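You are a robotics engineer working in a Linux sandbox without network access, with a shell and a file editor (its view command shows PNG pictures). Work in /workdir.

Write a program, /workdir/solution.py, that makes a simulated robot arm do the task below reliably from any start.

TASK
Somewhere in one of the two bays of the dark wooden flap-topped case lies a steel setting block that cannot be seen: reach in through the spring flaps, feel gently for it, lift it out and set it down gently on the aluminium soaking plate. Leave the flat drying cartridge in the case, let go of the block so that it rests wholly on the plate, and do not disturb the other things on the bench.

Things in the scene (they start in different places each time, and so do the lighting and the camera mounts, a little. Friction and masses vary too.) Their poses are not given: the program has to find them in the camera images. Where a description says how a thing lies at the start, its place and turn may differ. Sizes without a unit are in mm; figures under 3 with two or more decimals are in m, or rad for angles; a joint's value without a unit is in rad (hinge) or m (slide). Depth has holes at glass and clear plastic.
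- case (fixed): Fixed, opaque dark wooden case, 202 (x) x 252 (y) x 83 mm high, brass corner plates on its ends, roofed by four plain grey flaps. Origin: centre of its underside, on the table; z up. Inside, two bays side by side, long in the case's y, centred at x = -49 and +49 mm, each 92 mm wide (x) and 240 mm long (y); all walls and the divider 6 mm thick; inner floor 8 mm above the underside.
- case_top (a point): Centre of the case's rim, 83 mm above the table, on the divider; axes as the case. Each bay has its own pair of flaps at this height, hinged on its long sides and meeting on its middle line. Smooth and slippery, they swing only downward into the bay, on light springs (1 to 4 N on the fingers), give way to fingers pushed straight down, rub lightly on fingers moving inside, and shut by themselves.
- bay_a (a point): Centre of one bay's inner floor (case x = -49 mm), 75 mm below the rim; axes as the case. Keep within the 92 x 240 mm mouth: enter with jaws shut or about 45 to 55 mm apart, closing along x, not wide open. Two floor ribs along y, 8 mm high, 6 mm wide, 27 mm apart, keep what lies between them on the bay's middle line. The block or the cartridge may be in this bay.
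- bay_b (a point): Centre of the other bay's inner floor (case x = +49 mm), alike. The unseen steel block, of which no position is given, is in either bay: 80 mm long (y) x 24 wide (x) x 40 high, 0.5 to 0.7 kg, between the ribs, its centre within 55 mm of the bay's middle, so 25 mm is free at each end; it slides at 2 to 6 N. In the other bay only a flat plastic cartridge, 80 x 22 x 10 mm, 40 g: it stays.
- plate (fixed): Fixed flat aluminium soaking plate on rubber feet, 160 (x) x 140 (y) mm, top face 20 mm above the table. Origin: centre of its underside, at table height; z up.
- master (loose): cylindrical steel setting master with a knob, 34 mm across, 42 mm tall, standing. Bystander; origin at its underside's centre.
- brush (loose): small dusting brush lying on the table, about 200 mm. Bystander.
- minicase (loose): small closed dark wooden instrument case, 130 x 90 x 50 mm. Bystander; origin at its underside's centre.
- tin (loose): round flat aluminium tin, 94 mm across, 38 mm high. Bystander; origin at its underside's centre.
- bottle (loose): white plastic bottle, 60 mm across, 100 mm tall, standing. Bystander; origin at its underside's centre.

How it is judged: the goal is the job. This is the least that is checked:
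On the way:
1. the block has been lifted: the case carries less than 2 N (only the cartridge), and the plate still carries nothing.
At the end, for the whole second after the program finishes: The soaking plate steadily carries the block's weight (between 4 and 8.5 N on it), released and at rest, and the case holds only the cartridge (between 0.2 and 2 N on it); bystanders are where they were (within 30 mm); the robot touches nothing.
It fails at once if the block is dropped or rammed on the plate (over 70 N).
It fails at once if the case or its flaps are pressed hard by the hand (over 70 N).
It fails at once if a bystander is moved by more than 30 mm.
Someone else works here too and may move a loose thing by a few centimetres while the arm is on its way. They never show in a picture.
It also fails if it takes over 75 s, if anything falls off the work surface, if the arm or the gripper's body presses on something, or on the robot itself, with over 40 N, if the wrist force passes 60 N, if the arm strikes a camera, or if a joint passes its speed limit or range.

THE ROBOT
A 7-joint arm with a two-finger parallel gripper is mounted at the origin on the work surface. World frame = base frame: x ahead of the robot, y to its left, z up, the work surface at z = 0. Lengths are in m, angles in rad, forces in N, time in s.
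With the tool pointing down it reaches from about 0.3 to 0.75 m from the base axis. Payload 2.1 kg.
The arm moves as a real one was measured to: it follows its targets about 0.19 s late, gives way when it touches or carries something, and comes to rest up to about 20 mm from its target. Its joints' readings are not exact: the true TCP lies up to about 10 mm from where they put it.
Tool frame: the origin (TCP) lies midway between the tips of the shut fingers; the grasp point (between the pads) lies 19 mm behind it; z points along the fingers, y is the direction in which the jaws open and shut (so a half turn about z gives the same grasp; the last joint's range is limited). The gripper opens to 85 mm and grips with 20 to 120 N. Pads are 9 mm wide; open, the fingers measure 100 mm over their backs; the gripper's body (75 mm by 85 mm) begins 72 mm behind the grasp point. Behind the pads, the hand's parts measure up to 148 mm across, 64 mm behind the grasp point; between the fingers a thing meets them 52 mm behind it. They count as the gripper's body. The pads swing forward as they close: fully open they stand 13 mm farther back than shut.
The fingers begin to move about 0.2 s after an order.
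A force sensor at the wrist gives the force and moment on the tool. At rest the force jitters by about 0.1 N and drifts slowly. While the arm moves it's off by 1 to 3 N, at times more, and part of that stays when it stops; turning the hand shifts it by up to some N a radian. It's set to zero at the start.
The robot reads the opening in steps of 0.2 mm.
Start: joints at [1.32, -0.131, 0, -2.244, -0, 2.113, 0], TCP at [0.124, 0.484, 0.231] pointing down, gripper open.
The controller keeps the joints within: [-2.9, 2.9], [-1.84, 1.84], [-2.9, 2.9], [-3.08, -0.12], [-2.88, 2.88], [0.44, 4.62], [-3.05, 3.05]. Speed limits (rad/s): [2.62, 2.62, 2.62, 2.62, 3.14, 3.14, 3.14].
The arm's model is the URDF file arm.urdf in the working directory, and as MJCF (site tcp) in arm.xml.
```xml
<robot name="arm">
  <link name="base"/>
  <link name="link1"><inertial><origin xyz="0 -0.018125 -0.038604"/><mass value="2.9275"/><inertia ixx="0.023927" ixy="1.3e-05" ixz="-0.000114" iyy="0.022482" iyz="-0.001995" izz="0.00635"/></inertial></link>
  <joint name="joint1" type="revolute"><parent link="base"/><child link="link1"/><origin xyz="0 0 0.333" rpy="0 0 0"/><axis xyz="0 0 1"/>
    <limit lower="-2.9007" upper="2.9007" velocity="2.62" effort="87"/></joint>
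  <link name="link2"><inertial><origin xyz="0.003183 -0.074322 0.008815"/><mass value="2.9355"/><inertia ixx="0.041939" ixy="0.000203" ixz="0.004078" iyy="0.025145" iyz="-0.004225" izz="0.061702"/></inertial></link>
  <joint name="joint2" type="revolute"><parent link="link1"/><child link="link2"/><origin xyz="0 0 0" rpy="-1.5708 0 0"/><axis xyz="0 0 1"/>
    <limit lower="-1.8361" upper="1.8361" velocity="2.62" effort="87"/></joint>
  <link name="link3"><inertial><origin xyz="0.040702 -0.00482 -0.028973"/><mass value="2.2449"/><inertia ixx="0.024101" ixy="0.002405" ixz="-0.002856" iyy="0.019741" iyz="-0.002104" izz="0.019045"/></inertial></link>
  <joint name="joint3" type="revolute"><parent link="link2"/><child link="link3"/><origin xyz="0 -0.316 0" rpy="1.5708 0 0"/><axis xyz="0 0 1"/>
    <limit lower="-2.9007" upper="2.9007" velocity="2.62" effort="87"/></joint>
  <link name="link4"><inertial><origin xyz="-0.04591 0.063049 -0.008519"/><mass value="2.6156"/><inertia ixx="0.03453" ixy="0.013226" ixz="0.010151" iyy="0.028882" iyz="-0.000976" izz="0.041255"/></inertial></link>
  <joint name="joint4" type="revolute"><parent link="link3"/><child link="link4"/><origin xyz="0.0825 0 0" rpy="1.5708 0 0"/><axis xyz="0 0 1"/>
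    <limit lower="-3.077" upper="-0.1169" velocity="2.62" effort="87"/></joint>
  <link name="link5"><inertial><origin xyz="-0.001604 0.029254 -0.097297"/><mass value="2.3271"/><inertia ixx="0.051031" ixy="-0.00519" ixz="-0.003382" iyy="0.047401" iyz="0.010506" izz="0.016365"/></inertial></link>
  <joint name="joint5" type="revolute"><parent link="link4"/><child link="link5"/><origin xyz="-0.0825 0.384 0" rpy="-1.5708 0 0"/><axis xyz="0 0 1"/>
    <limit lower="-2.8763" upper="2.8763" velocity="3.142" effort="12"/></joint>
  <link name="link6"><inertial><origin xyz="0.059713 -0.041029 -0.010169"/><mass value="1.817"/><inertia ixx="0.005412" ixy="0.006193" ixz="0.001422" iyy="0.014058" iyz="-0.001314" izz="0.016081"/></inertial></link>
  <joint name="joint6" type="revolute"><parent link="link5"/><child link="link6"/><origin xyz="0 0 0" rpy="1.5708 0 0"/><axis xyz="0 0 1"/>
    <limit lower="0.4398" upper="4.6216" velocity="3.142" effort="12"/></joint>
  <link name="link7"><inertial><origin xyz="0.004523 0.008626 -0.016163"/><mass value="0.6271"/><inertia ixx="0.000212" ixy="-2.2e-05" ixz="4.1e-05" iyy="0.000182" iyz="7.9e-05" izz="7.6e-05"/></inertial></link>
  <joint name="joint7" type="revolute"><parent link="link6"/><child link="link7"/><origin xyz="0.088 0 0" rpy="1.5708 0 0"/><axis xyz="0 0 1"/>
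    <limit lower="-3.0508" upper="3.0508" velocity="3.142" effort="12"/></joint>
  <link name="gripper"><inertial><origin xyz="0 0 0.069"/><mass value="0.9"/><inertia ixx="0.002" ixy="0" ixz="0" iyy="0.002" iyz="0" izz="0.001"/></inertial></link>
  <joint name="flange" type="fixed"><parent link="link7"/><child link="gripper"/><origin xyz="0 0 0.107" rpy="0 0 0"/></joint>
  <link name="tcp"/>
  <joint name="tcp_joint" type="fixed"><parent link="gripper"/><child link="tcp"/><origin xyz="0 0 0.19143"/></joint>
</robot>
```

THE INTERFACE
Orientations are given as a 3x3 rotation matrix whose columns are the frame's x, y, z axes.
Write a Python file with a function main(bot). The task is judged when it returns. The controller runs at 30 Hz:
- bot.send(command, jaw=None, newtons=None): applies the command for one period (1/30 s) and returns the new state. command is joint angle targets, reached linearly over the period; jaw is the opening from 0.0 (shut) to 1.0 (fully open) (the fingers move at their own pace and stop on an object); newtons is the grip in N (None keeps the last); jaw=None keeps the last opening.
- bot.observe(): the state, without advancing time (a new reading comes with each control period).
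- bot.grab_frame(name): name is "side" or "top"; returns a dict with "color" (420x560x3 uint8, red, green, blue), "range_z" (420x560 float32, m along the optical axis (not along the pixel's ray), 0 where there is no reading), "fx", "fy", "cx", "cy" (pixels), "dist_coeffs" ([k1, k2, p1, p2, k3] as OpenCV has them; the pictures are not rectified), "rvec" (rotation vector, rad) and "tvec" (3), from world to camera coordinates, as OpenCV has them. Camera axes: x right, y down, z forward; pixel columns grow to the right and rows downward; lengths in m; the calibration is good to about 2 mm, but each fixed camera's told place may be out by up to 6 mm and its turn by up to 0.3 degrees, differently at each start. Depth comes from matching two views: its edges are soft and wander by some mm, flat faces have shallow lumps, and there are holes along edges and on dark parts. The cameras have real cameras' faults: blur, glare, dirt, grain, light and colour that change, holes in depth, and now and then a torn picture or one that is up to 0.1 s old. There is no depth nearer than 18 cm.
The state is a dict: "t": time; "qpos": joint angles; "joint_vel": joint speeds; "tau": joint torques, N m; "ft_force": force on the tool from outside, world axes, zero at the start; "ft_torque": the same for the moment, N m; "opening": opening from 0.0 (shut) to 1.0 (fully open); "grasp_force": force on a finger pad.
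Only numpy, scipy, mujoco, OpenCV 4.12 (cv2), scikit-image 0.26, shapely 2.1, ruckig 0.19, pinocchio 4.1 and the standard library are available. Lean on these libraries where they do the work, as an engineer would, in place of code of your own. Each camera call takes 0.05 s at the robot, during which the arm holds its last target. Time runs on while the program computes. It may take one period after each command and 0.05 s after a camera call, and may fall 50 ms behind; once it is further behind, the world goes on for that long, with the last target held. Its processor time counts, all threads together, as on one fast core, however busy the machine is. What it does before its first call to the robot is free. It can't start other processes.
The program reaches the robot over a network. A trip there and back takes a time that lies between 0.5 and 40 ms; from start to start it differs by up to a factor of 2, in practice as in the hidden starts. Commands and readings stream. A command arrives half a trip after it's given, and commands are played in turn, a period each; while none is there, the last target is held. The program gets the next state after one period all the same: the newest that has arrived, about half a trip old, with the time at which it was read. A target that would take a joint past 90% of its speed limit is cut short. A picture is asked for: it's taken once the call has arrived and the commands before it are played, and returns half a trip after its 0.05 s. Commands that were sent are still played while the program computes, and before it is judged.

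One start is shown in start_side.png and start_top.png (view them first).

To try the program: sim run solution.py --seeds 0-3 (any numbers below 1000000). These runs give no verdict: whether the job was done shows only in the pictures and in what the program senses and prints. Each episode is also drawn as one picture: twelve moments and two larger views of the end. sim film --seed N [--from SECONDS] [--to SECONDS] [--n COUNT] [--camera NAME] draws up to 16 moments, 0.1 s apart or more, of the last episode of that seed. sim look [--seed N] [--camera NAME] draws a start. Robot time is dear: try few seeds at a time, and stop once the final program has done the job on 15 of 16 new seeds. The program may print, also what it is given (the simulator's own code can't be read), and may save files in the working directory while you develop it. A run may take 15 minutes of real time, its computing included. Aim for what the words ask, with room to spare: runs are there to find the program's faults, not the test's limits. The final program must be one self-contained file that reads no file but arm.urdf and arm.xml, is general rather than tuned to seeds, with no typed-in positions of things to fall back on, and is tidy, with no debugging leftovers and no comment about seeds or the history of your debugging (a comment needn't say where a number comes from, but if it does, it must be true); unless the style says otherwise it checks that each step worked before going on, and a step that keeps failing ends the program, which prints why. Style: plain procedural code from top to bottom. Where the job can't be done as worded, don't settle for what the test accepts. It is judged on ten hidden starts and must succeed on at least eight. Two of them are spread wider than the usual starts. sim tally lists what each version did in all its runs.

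View /workdir/start_side.png

View /workdir/start_top.png

```bash
cd /workdir; ls -la; cat arm.xml; sim --help; nproc
```

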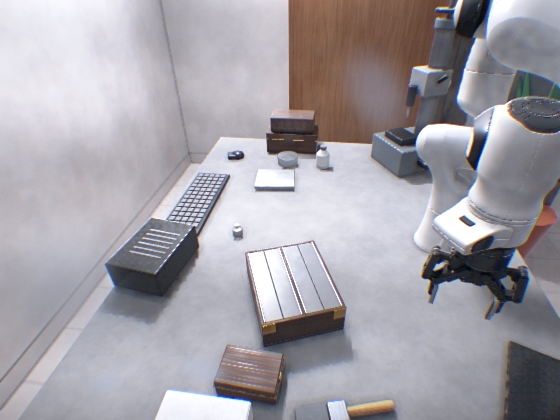

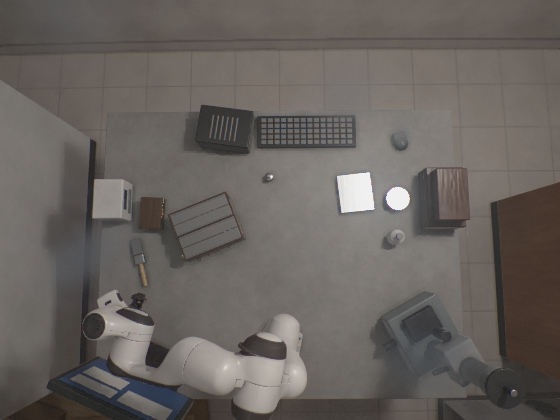

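```text
total 592
drwxr-xr-x  3 agent agent   4096 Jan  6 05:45 .
drwxr-xr-x 23 root  root    4096 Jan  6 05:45 ..
-rw-r--r--  1 agent agent   3549 Jan  1  1970 arm.urdf
-rw-r--r--  1 agent agent   2522 Jan  1  1970 arm.xml
drwxr-xr-x  2 agent agent   4096 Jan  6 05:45 pics
-rw-r--r--  1 agent agent 310422 Jan  1  1970 start_side.png
-rw-r--r--  1 agent agent 271956 Jan  1  1970 start_top.png
<mujoco model="arm">
  <compiler angle="radian" eulerseq="XYZ"/>
  <worldbody>
    <body name="link1" pos="0 0 0.333" euler="0 0 0">
      <joint name="joint1" axis="0 0 1" range="-2.9007 2.9007" armature="0.187"/>
      <inertial pos="0 -0.018125 -0.038604" mass="2.9275" fullinertia="0.023927 0.022482 0.00635 1.3e-05 -0.000114 -0.001995"/>
      <body name="link2" pos="0 0 0" euler="-1.5708 0 0">
        <joint name="joint2" axis="0 0 1" range="-1.8361 1.8361" armature="0.0886"/>
        <inertial pos="0.003183 -0.074322 0.008815" mass="2.9355" fullinertia="0.041939 0.025145 0.061702 0.000203 0.004078 -0.004225"/>
        <body name="link3" pos="0 -0.316 0" euler="1.5708 0 0">
          <joint name="joint3" axis="0 0 1" range="-2.9007 2.9007" armature="0.0942"/>
          <inertial pos="0.040702 -0.00482 -0.028973" mass="2.2449" fullinertia="0.024101 0.019741 0.019045 0.002405 -0.002856 -0.002104"/>
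          <body name="link4" pos="0.0825 0 0" euler="1.5708 0 0">
            <joint name="joint4" axis="0 0 1" range="-3.077 -0.1169" armature="0.119"/>
            <inertial pos="-0.04591 0.063049 -0.008519" mass="2.6156" fullinertia="0.03453 0.028882 0.041255 0.013226 0.010151 -0.000976"/>
            <body name="link5" pos="-0.0825 0.384 0" euler="-1.5708 0 0">
              <joint name="joint5" axis="0 0 1" range="-2.8763 2.8763" armature="0.0706"/>
              <inertial pos="-0.001604 0.029254 -0.097297" mass="2.3271" fullinertia="0.051031 0.047401 0.016365 -0.00519 -0.003382 0.010506"/>
              <body name="link6" pos="0 0 0" euler="1.5708 0 0">
                <joint name="joint6" axis="0 0 1" range="0.4398 4.6216" armature="0.0382"/>
                <inertial pos="0.059713 -0.041029 -0.010169" mass="1.817" fullinertia="0.005412 0.014058 0.016081 0.006193 0.001422 -0.001314"/>
                <body name="link7" pos="0.088 0 0" euler="1.5708 0 0">
                  <joint name="joint7" axis="0 0 1" range="-3.0508 3.0508" armature="0.0348"/>
                  <inertial pos="0.004523 0.008626 -0.016163" mass="0.6271" fullinertia="0.000212 0.000182 7.6e-05 -2.2e-05 4.1e-05 7.9e-05"/>
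                  <body name="gripper" pos="0 0 0.107" euler="0 0 0">
                    <inertial pos="0 0 0.069" mass="0.9" diaginertia="0.002 0.002 0.001"/>
                    <site name="tcp" pos="0 0 0.19143"/>
                  </body>
                </body>
              </body>
            </body>
          </body>
        </body>
      </body>
    </body>
  </worldbody>
</mujoco>usage: sim [-h] {run,look,film,tally} ...

positional arguments:
  {run,look,film,tally}

options:
  -h, --help            show this help message and exit
4
```

```bash
cd /workdir; for c in run look film tally; do sim $c --help; done; ls pics; python3 -c "import matplotlib; print(matplotlib.__version__)"; python3 --version
```

```text
usage: sim run [-h] [--seeds SEEDS] [--film] program

positional arguments:
  program

options:
  -h, --help     show this help message and exit
  --seeds SEEDS
  --film
usage: sim look [-h] [--seed SEED] [--camera CAMERA]

options:
  -h, --help       show this help message and exit
  --seed SEED
  --camera CAMERA
usage: sim film [-h] [--seed SEED] [--from START] [--to STOP] [--n N]
                [--camera CAMERA]

options:
  -h, --help       show this help message and exit
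  --seed SEED
  --from START
  --to STOP
  --n N
  --camera CAMERA
usage: sim tally [-h] [program]

positional arguments:
  program

options:
  -h, --help  show this help message and exit
Python 3.13.15
Traceback (most recent call last):
  File "<string>", line 1, in <module>
    import matplotlib; print(matplotlib.__version__)
    ^^^^^^^^^^^^^^^^^
ModuleNotFoundError: No module named 'matplotlib'
```

```bash
cd /workdir; mkdir -p data; cat > capture.py <<'E'
import numpy as np, pickle, time, os
def main(bot):
    out={'top':[],'side':[]}
    s=bot.observe(); print(s)
    for i in range(5):
        for n in out: out[n].append(bot.grab_frame(n))
    print(bot.observe()['t'])
    k=len([f for f in os.listdir('data') if f.startswith('cap')])
    pickle.dump(out,open('data/cap_%d.pkl'%time.time_ns(),'wb'))
    for n in out: print({k:v for k,v in out[n][0].items() if k not in('color','range_z')})
E
sim run capture.py --seeds 0-7; ls data pics
```

```text
seed 0: ran (1.97 s)
  peaks (forces smoothed over 0.04 s; joint_speed as a share of its limit): {'wrist_N': 0.04, 'joint_speed': 0.0}
  printed:
    {'t': 0.0, 'qpos': array([ 1.31999876e+00, -1.29491763e-01,  2.44299935e-06, -2.24619779e+00,
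           -3.51926621e-08,  2.11249848e+00,  2.42636521e-06]), 'joint_vel': array([-0.00084173, -0.00027742, -0.00046628,  0.00017662,  0.00058653,
            0.00056844, -0.00013798]), 'tau': array([-1.47460222e-02, -2.68840038e+01, -1.05329164e-01,  2.35919195e+01,
            6.85111653e-01,  2.49631063e+00,  8.97366246e-02]), 'ft_force': array([0., 0., 0.]), 'ft_torque': array([-0.00226031, -0.00146205, -0.00339986]), 'grasp_force': 0.0, 'opening': 1.0011475409836064}
    0.6583
    {'fx': 405.2241666666667, 'fy': 405.0491666666667, 'cx': 279.6808333333333, 'cy': 214.36499999999998, 'dist_coeffs': array([-7.390e-03, -5.318e-02, -5.800e-04,  2.000e-05,  3.621e-02]), 'rvec': array([ 2.14988796, -2.16560045,  0.13578971]), 'tvec': array([-0.02180918,  0.49653554,  1.61473358])}
    {'fx': 342.69374999999997, 'fy': 342.26500000000004, 'cx': 286.12375, 'cy': 211.53875000000002, 'dist_coeffs': array([-0.05285,  0.06207,  0.00023,  0.00036, -0.02104]), 'rvec': array([ 0.23603476, -2.71653788,  1.43154392]), 'tvec': array([0.4801537 , 0.12686874, 1.10583048])}
seed 1: ran (2.01 s)
  peaks (forces smoothed over 0.04 s; joint_speed as a share of its limit): {'wrist_N': 0.04, 'joint_speed': 0.0}
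  printed:
    {'t': 0.0, 'qpos': array([ 1.32000025e+00, -1.29490392e-01,  3.56912751e-07, -2.24619928e+00,
            3.87364729e-07,  2.11250244e+00, -5.30278600e-07]), 'joint_vel': array([-7.31382664e-04,  2.81488307e-06,  9.73360284e-04,  8.29407319e-04,
            6.81251968e-04, -4.32638223e-06,  7.81987500e-05]), 'tau': array([-1.27136527e-02, -2.68688811e+01, -9.80591023e-02,  2.36099215e+01,
            6.98582815e-01,  2.50211883e+00,  8.94998428e-02]), 'ft_force': array([0., 0., 0.]), 'ft_torque': array([ 0.00335501, -0.00767612,  0.00227106]), 'grasp_force': 0.0, 'opening': 1.0011475409836064}
    0.7
    {'fx': 405.2241666666667, 'fy': 405.0491666666667, 'cx': 279.6808333333333, 'cy': 214.36499999999998, 'dist_coeffs': array([-7.390e-03, -5.318e-02, -5.800e-04,  2.000e-05,  3.621e-02]), 'rvec': array([ 2.13104534, -2.17540007,  0.13752062]), 'tvec': array([-8.71156323e-04,  4.89624135e-01,  1.63603508e+00])}
    {'fx': 342.69374999999997, 'fy': 342.26500000000004, 'cx': 286.12375, 'cy': 211.53875000000002, 'dist_coeffs': array([-0.05285,  0.06207,  0.00023,  0.00036, -0.02104]), 'rvec': array([ 0.17262474, -2.71195191,  1.41190485]), 'tvec': array([0.48316372, 0.10162681, 1.12902282])}
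seed 2: ran (2.07 s)
  peaks (forces smoothed over 0.04 s; joint_speed as a share of its limit): {'wrist_N': 0.04, 'joint_speed': 0.0}
  printed:
    {'t': 0.0, 'qpos': array([ 1.32000227e+00, -1.29490341e-01,  1.31897873e-06, -2.24619793e+00,
           -1.24007705e-06,  2.11250364e+00,  4.66611542e-07]), 'joint_vel': array([ 0.00038323,  0.00030388,  0.00061085, -0.00037349,  0.0005881 ,
           -0.00038935, -0.00015505]), 'tau': array([-1.50188426e-02, -2.68827621e+01, -1.20661261e-01,  2.35917545e+01,
            6.89254694e-01,  2.49733699e+00,  7.33789697e-02]), 'ft_force': array([0., 0., 0.]), 'ft_torque': array([ 0.00084495,  0.00440815, -0.00240085]), 'grasp_force': 0.0, 'opening': 1.0011475409836064}
    0.7583
    {'fx': 405.2241666666667, 'fy': 405.0491666666667, 'cx': 279.6808333333333, 'cy': 214.36499999999998, 'dist_coeffs': array([-7.390e-03, -5.318e-02, -5.800e-04,  2.000e-05,  3.621e-02]), 'rvec': array([ 2.17844534, -2.14954187,  0.15884735]), 'tvec': array([-0.03245176,  0.49823316,  1.642088  ])}
    {'fx': 342.69374999999997, 'fy': 342.26500000000004, 'cx': 286.12375, 'cy': 211.53875000000002, 'dist_coeffs': array([-0.05285,  0.06207,  0.00023,  0.00036, -0.02104]), 'rvec': array([ 0.23072672, -2.71639253,  1.40733619]), 'tvec': array([0.49106492, 0.12867459, 1.13916345])}
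seed 3: ran (2.0 s)
  peaks (forces smoothed over 0.04 s; joint_speed as a share of its limit): {'wrist_N': 0.04, 'joint_speed': 0.0}
  printed:
    {'t': 0.0, 'qpos': array([ 1.32000081e+00, -1.29490610e-01, -1.75060796e-07, -2.24619810e+00,
            2.40061130e-06,  2.11250165e+00,  9.38293541e-07]), 'joint_vel': array([-1.06458145e-05,  4.52806631e-04,  9.73767026e-06, -1.97797610e-04,
            2.22524326e-04, -1.03621815e-03, -2.53455482e-04]), 'tau': array([ 3.34699702e-04, -2.68763041e+01, -1.12765836e-01,  2.35779436e+01,
            6.88861530e-01,  2.50611462e+00,  9.26560273e-02]), 'ft_force': array([0., 0., 0.]), 'ft_torque': array([-0.00223291, -0.00310415, -0.00474678]), 'grasp_force': 0.0, 'opening': 1.0011475409836064}
    0.6917
    {'fx': 405.2241666666667, 'fy': 405.0491666666667, 'cx': 279.6808333333333, 'cy': 214.36499999999998, 'dist_coeffs': array([-7.390e-03, -5.318e-02, -5.800e-04,  2.000e-05,  3.621e-02]), 'rvec': array([ 2.18937025, -2.13936172,  0.10928928]), 'tvec': array([-0.01224121,  0.47610303,  1.65009954])}
    {'fx': 342.69374999999997, 'fy': 342.26500000000004, 'cx': 286.12375, 'cy': 211.53875000000002, 'dist_coeffs': array([-0.05285,  0.06207,  0.00023,  0.00036, -0.02104]), 'rvec': array([ 0.22019454, -2.69120537,  1.46652602]), 'tvec': array([0.46516612, 0.139386  , 1.12463678])}
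seed 4: ran (2.07 s)
  peaks (forces smoothed over 0.04 s; joint_speed as a share of its limit): {'wrist_N': 0.04, 'joint_speed': 0.0}
  printed:
    {'t': 0.0, 'qpos': array([ 1.32000060e+00, -1.29490329e-01,  8.96578057e-07, -2.24619690e+00,
            6.99397013e-07,  2.11250155e+00, -2.30777133e-06]), 'joint_vel': array([-0.00030532, -0.00029999, -0.00018777,  0.00035459,  0.00051193,
           -0.00072825, -0.00025541]), 'tau': array([-9.59177789e-03, -2.68950010e+01, -1.18292183e-01,  2.35945279e+01,
            6.81981999e-01,  2.51724580e+00,  6.97154832e-02]), 'ft_force': array([0., 0., 0.]), 'ft_torque': array([ 0.00881675, -0.00633255,  0.00946818]), 'grasp_force': 0.0, 'opening': 1.0011475409836064}
    0.7583
    {'fx': 405.2241666666667, 'fy': 405.0491666666667, 'cx': 279.6808333333333, 'cy': 214.36499999999998, 'dist_coeffs': array([-7.390e-03, -5.318e-02, -5.800e-04,  2.000e-05,  3.621e-02]), 'rvec': array([ 2.15958836, -2.13288511,  0.13017081]), 'tvec': array([-0.00842195,  0.49860626,  1.63497105])}
    {'fx': 342.69374999999997, 'fy': 342.26500000000004, 'cx': 286.12375, 'cy': 211.53875000000002, 'dist_coeffs': array([-0.05285,  0.06207,  0.00023,  0.00036, -0.02104]), 'rvec': array([ 0.16400366, -2.74759408,  1.41400383]), 'tvec': array([0.4586589 , 0.12208523, 1.12871714])}
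seed 5: ran (1.98 s)
  peaks (forces smoothed over 0.04 s; joint_speed as a share of its limit): {'wrist_N': 0.04, 'joint_speed': 0.0}
  printed:
    {'t': 0.0, 'qpos': array([ 1.32000093e+00, -1.29491915e-01,  5.07626443e-07, -2.24620038e+00,
            9.83556283e-07,  2.11249967e+00, -2.76082895e-06]), 'joint_vel': array([-0.00045726, -0.00063379,  0.00038811,  0.00016486,  0.00055513,
           -0.00152879, -0.00069291]), 'tau': array([-3.28411298e-03, -2.68986740e+01, -1.04431934e-01,  2.35709827e+01,
            6.79253062e-01,  2.49358128e+00,  9.59079939e-02]), 'ft_force': array([0., 0., 0.]), 'ft_torque': array([-0.00074512,  0.00199444,  0.00319711]), 'grasp_force': 0.0, 'opening': 1.0011475409836064}
    0.675
    {'fx': 405.2241666666667, 'fy': 405.0491666666667, 'cx': 279.6808333333333, 'cy': 214.36499999999998, 'dist_coeffs': array([-7.390e-03, -5.318e-02, -5.800e-04,  2.000e-05,  3.621e-02]), 'rvec': array([ 2.14821002, -2.18155033,  0.1439911 ]), 'tvec': array([-0.01549844,  0.48506214,  1.62874897])}
    {'fx': 342.69374999999997, 'fy': 342.26500000000004, 'cx': 286.12375, 'cy': 211.53875000000002, 'dist_coeffs': array([-0.05285,  0.06207,  0.00023,  0.00036, -0.02104]), 'rvec': array([ 0.17980438, -2.69318925,  1.42686893]), 'tvec': array([0.47660387, 0.12226645, 1.12498818])}
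seed 6: ran (2.01 s)
  peaks (forces smoothed over 0.04 s; joint_speed as a share of its limit): {'wrist_N': 0.04, 'joint_speed': 0.0}
  printed:
    {'t': 0.0, 'qpos': array([ 1.31999862e+00, -1.29492161e-01,  4.53597454e-07, -2.24619874e+00,
           -1.73719197e-06,  2.11250338e+00, -1.72710966e-07]), 'joint_vel': array([-3.74044132e-05, -3.59065146e-04, -8.21463174e-05,  4.10399193e-04,
            3.76105264e-04, -7.74348548e-04, -1.83952381e-04]), 'tau': array([ 3.23305587e-03, -2.68696647e+01, -1.04683775e-01,  2.35946324e+01,
            6.72570700e-01,  2.50508872e+00,  7.89414274e-02]), 'ft_force': array([0., 0., 0.]), 'ft_torque': array([0.00387887, 0.00141156, 0.00179905]), 'grasp_force': 0.0, 'opening': 1.0011475409836064}
    0.7
    {'fx': 405.2241666666667, 'fy': 405.0491666666667, 'cx': 279.6808333333333, 'cy': 214.36499999999998, 'dist_coeffs': array([-7.390e-03, -5.318e-02, -5.800e-04,  2.000e-05,  3.621e-02]), 'rvec': array([ 2.175045  , -2.15224367,  0.12336109]), 'tvec': array([-0.03284612,  0.49923447,  1.63177087])}
    {'fx': 342.69374999999997, 'fy': 342.26500000000004, 'cx': 286.12375, 'cy': 211.53875000000002, 'dist_coeffs': array([-0.05285,  0.06207,  0.00023,  0.00036, -0.02104]), 'rvec': array([ 0.21210926, -2.7182765 ,  1.45364684]), 'tvec': array([0.46257536, 0.14599676, 1.12151432])}
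seed 7: ran (2.02 s)
  peaks (forces smoothed over 0.04 s; joint_speed as a share of its limit): {'wrist_N': 0.04, 'joint_speed': 0.0}
  printed:
    {'t': 0.0, 'qpos': array([ 1.31999917e+00, -1.29490278e-01,  1.34878563e-07, -2.24620095e+00,
            7.11455504e-07,  2.11250015e+00, -2.51338294e-07]), 'joint_vel': array([-5.29907524e-05,  1.01327736e-04,  7.77882056e-04, -2.55829724e-04,
            5.00585843e-04, -2.81887123e-04, -5.37983455e-04]), 'tau': array([ 1.62843791e-02, -2.68932483e+01, -1.29835257e-01,  2.36086269e+01,
            6.80870089e-01,  2.48005213e+00,  9.08481154e-02]), 'ft_force': array([0., 0., 0.]), 'ft_torque': array([-0.00473484,  0.00317085,  0.00859003]), 'grasp_force': 0.0, 'opening': 1.0011475409836064}
    0.7167
    {'fx': 405.2241666666667, 'fy': 405.0491666666667, 'cx': 279.6808333333333, 'cy': 214.36499999999998, 'dist_coeffs': array([-7.390e-03, -5.318e-02, -5.800e-04,  2.000e-05,  3.621e-02]), 'rvec': array([ 2.17649434, -2.11599743,  0.13446999]), 'tvec': array([-0.01497524,  0.49517267,  1.61644672])}
    {'fx': 342.69374999999997, 'fy': 342.26500000000004, 'cx': 286.12375, 'cy': 211.53875000000002, 'dist_coeffs': array([-0.05285,  0.06207,  0.00023,  0.00036, -0.02104]), 'rvec': array([ 0.1754145 , -2.72417603,  1.37748485]), 'tvec': array([0.47067997, 0.08742058, 1.11830312])}
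8 run
data:
cap_1799214376280840532.pkl
cap_1799214376491360366.pkl
cap_1799214376575249281.pkl
cap_1799214376736545407.pkl
cap_1799214386878681842.pkl
cap_1799214386915539592.pkl
cap_1799214386921972374.pkl
cap_1799214387468648604.pkl

pics:
```

```bash
cd /workdir; cat > view.py <<'E'
import numpy as np, pickle, glob, cv2
from scipy.spatial.transform import Rotation as Rot
def K(f): return np.array([[f['fx'],0,f['cx']],[0,f['fy'],f['cy']],[0,0,1]])
def cloud(f,d):
    h,w=d.shape
    u,v=np.meshgrid(np.arange(w),np.arange(h))
    n=cv2.undistortPoints(np.stack([u,v],-1).reshape(-1,1,2).astype(np.float32),K(f),f['dist_coeffs']).reshape(h,w,2)
    p=np.dstack([n*d[...,None],d])
    R=Rot.from_rotvec(f['rvec']).as_matrix()
    return (p-f['tvec'])@R
def med(fs):
    d=np.stack([f['range_z'] for f in fs]); d[d==0]=np.nan
    return np.median(np.stack([f['color'] for f in fs]),0).astype(np.uint8), np.nanmedian(d,0)
if __name__=='__main__':
  rows=[];rows2=[]
  for fn in sorted(glob.glob('data/cap*')):
    o=pickle.load(open(fn,'rb'))
    c,d=med(o['top']); P=cloud(o['top'][0],d)
    z=np.nan_to_num(P[...,2],nan=-1)
    zi=cv2.applyColorMap(np.clip((z+0.02)/0.14*255,0,255).astype(np.uint8),cv2.COLORMAP_TURBO); zi[z==-1]=0
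    rows.append(np.hstack([c[90:340,80:480,::-1],zi[90:340,80:480]]))
    c,d=med(o['side']); P=cloud(o['side'][0],d)
    z=np.nan_to_num(P[...,2],nan=-1)
    zi=cv2.applyColorMap(np.clip((z+0.02)/0.14*255,0,255).astype(np.uint8),cv2.COLORMAP_TURBO); zi[z==-1]=0
    rows2.append(np.hstack([c[130:,80:480,::-1],zi[130:,80:480]]))
    for n in o:
        f=o[n][0];print(n,-Rot.from_rotvec(f['rvec']).as_matrix().T@f['tvec'])
  cv2.imwrite('t.png',np.hstack([np.vstack(rows[:4]),np.vstack(rows[4:8])]))
  cv2.imwrite('s.png',np.hstack([np.vstack(rows2[:4]),np.vstack(rows2[4:8])]))
E
python3 view.py 2>/dev/null
```

View /workdir/t.png

View /workdir/s.png

```text
top [ 0.29910287 -0.01184723  1.6911681 ]
side [0.3275953  0.93261561 0.7235505 ]
top [ 0.29214978 -0.02257683  1.66388897]
side [0.34804886 0.90876126 0.72285495]
top [ 0.27375489 -0.01232296  1.68560071]
side [0.3472572  0.92342905 0.73834878]
top [0.28502166 0.00415155 1.69247978]
side [0.34431119 0.92650378 0.76054969]
top [ 2.85524493e-01 -1.07851242e-03  1.67535766e+00]
side [0.32958434 0.92087615 0.74233418]
top [ 0.31239876 -0.02702999  1.67769678]
side [0.34823676 0.9108092  0.73637162]
top [ 0.27630301 -0.02465029  1.68667083]
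side [0.36255227 0.89516007 0.75267488]
top [ 0.27285017 -0.02117811  1.66835983]
side [0.33033522 0.90511734 0.74258003]
```

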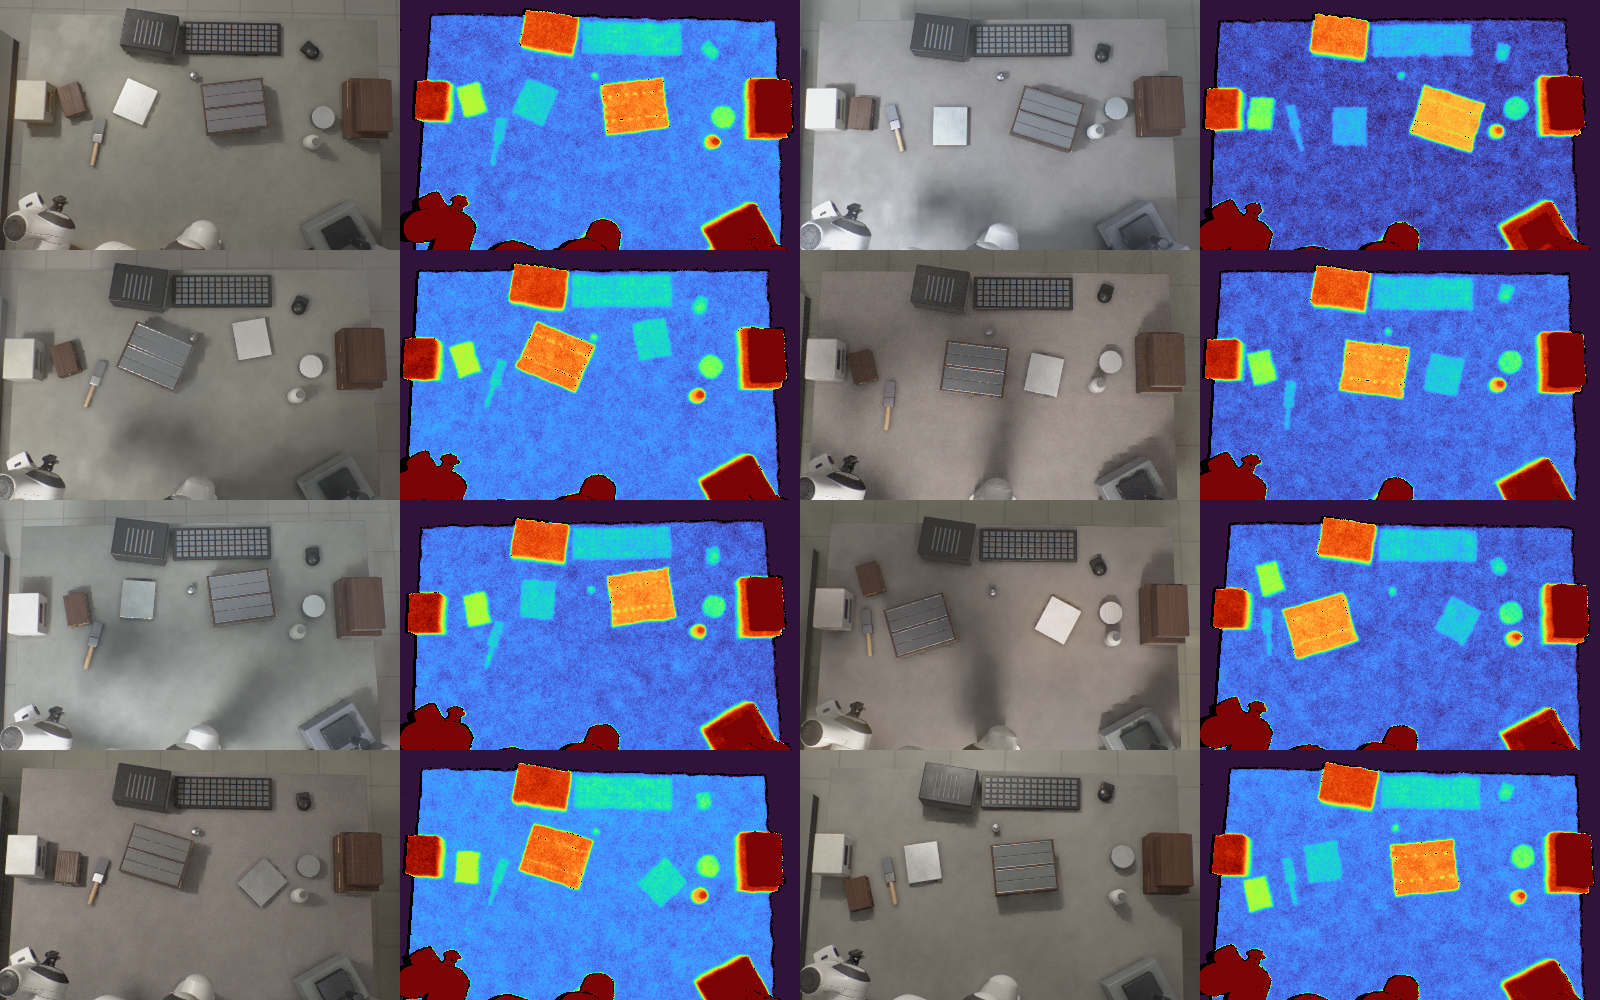

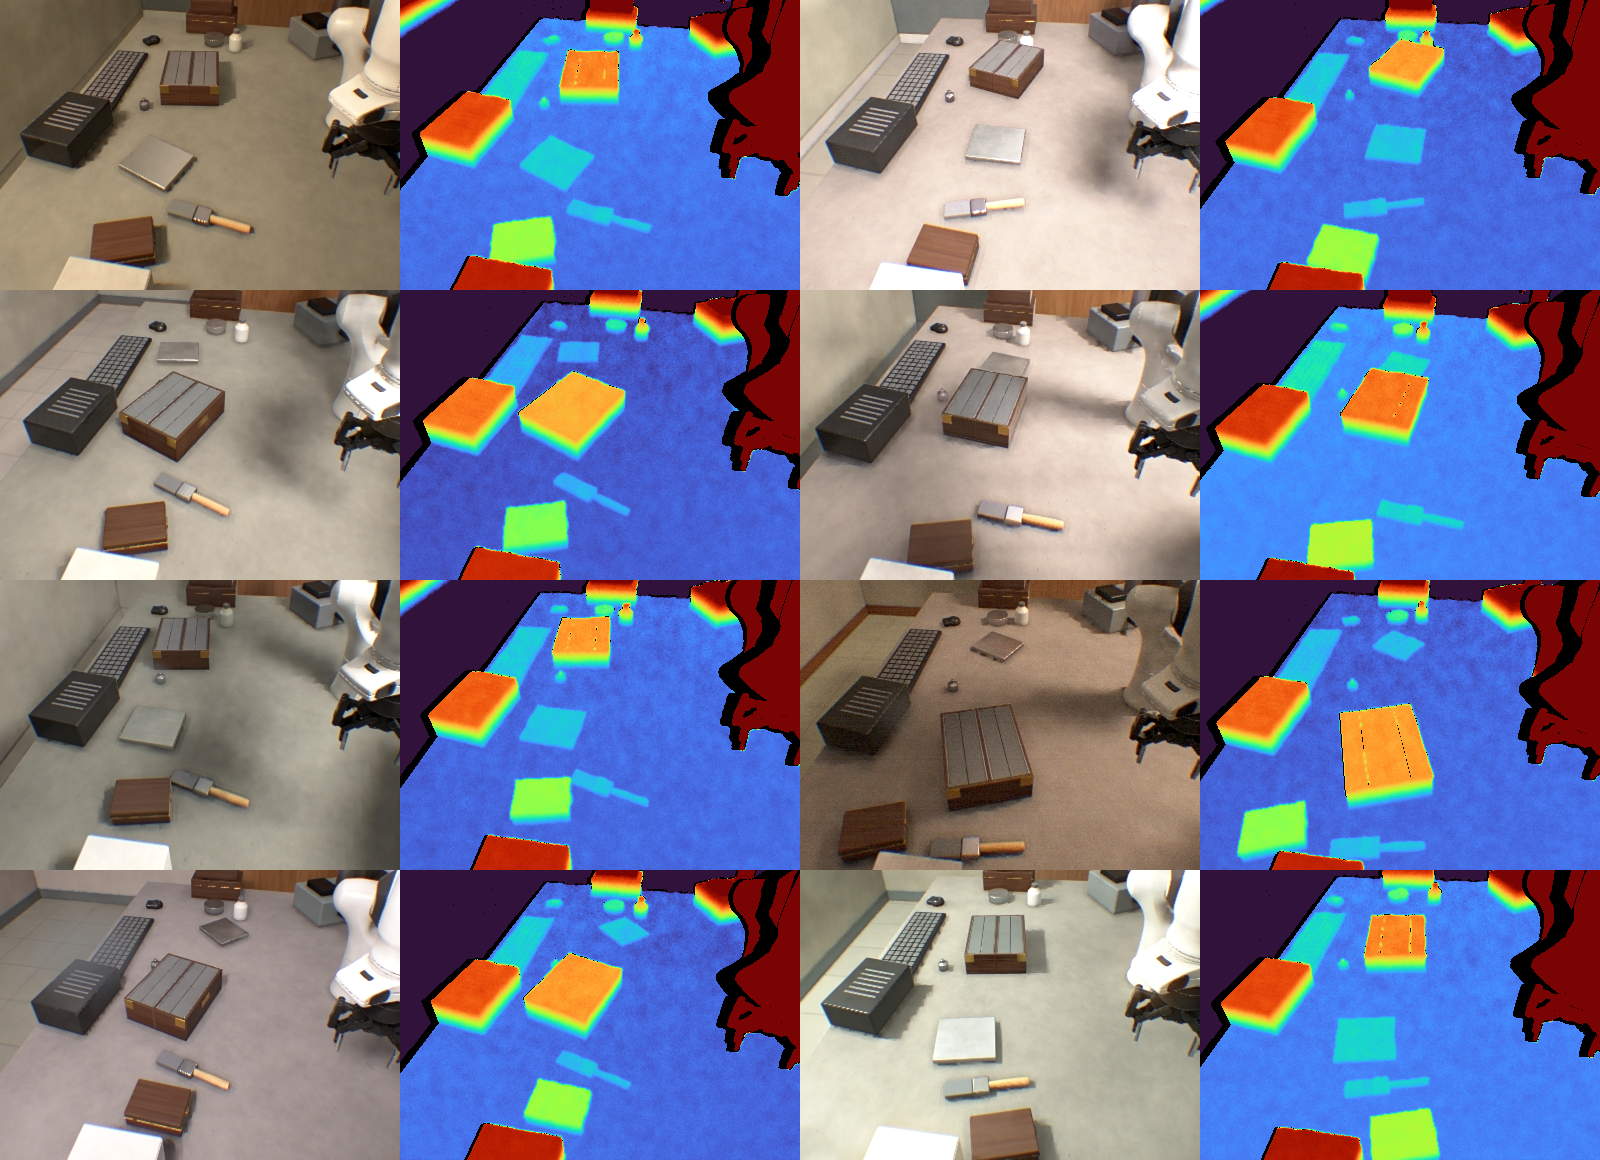

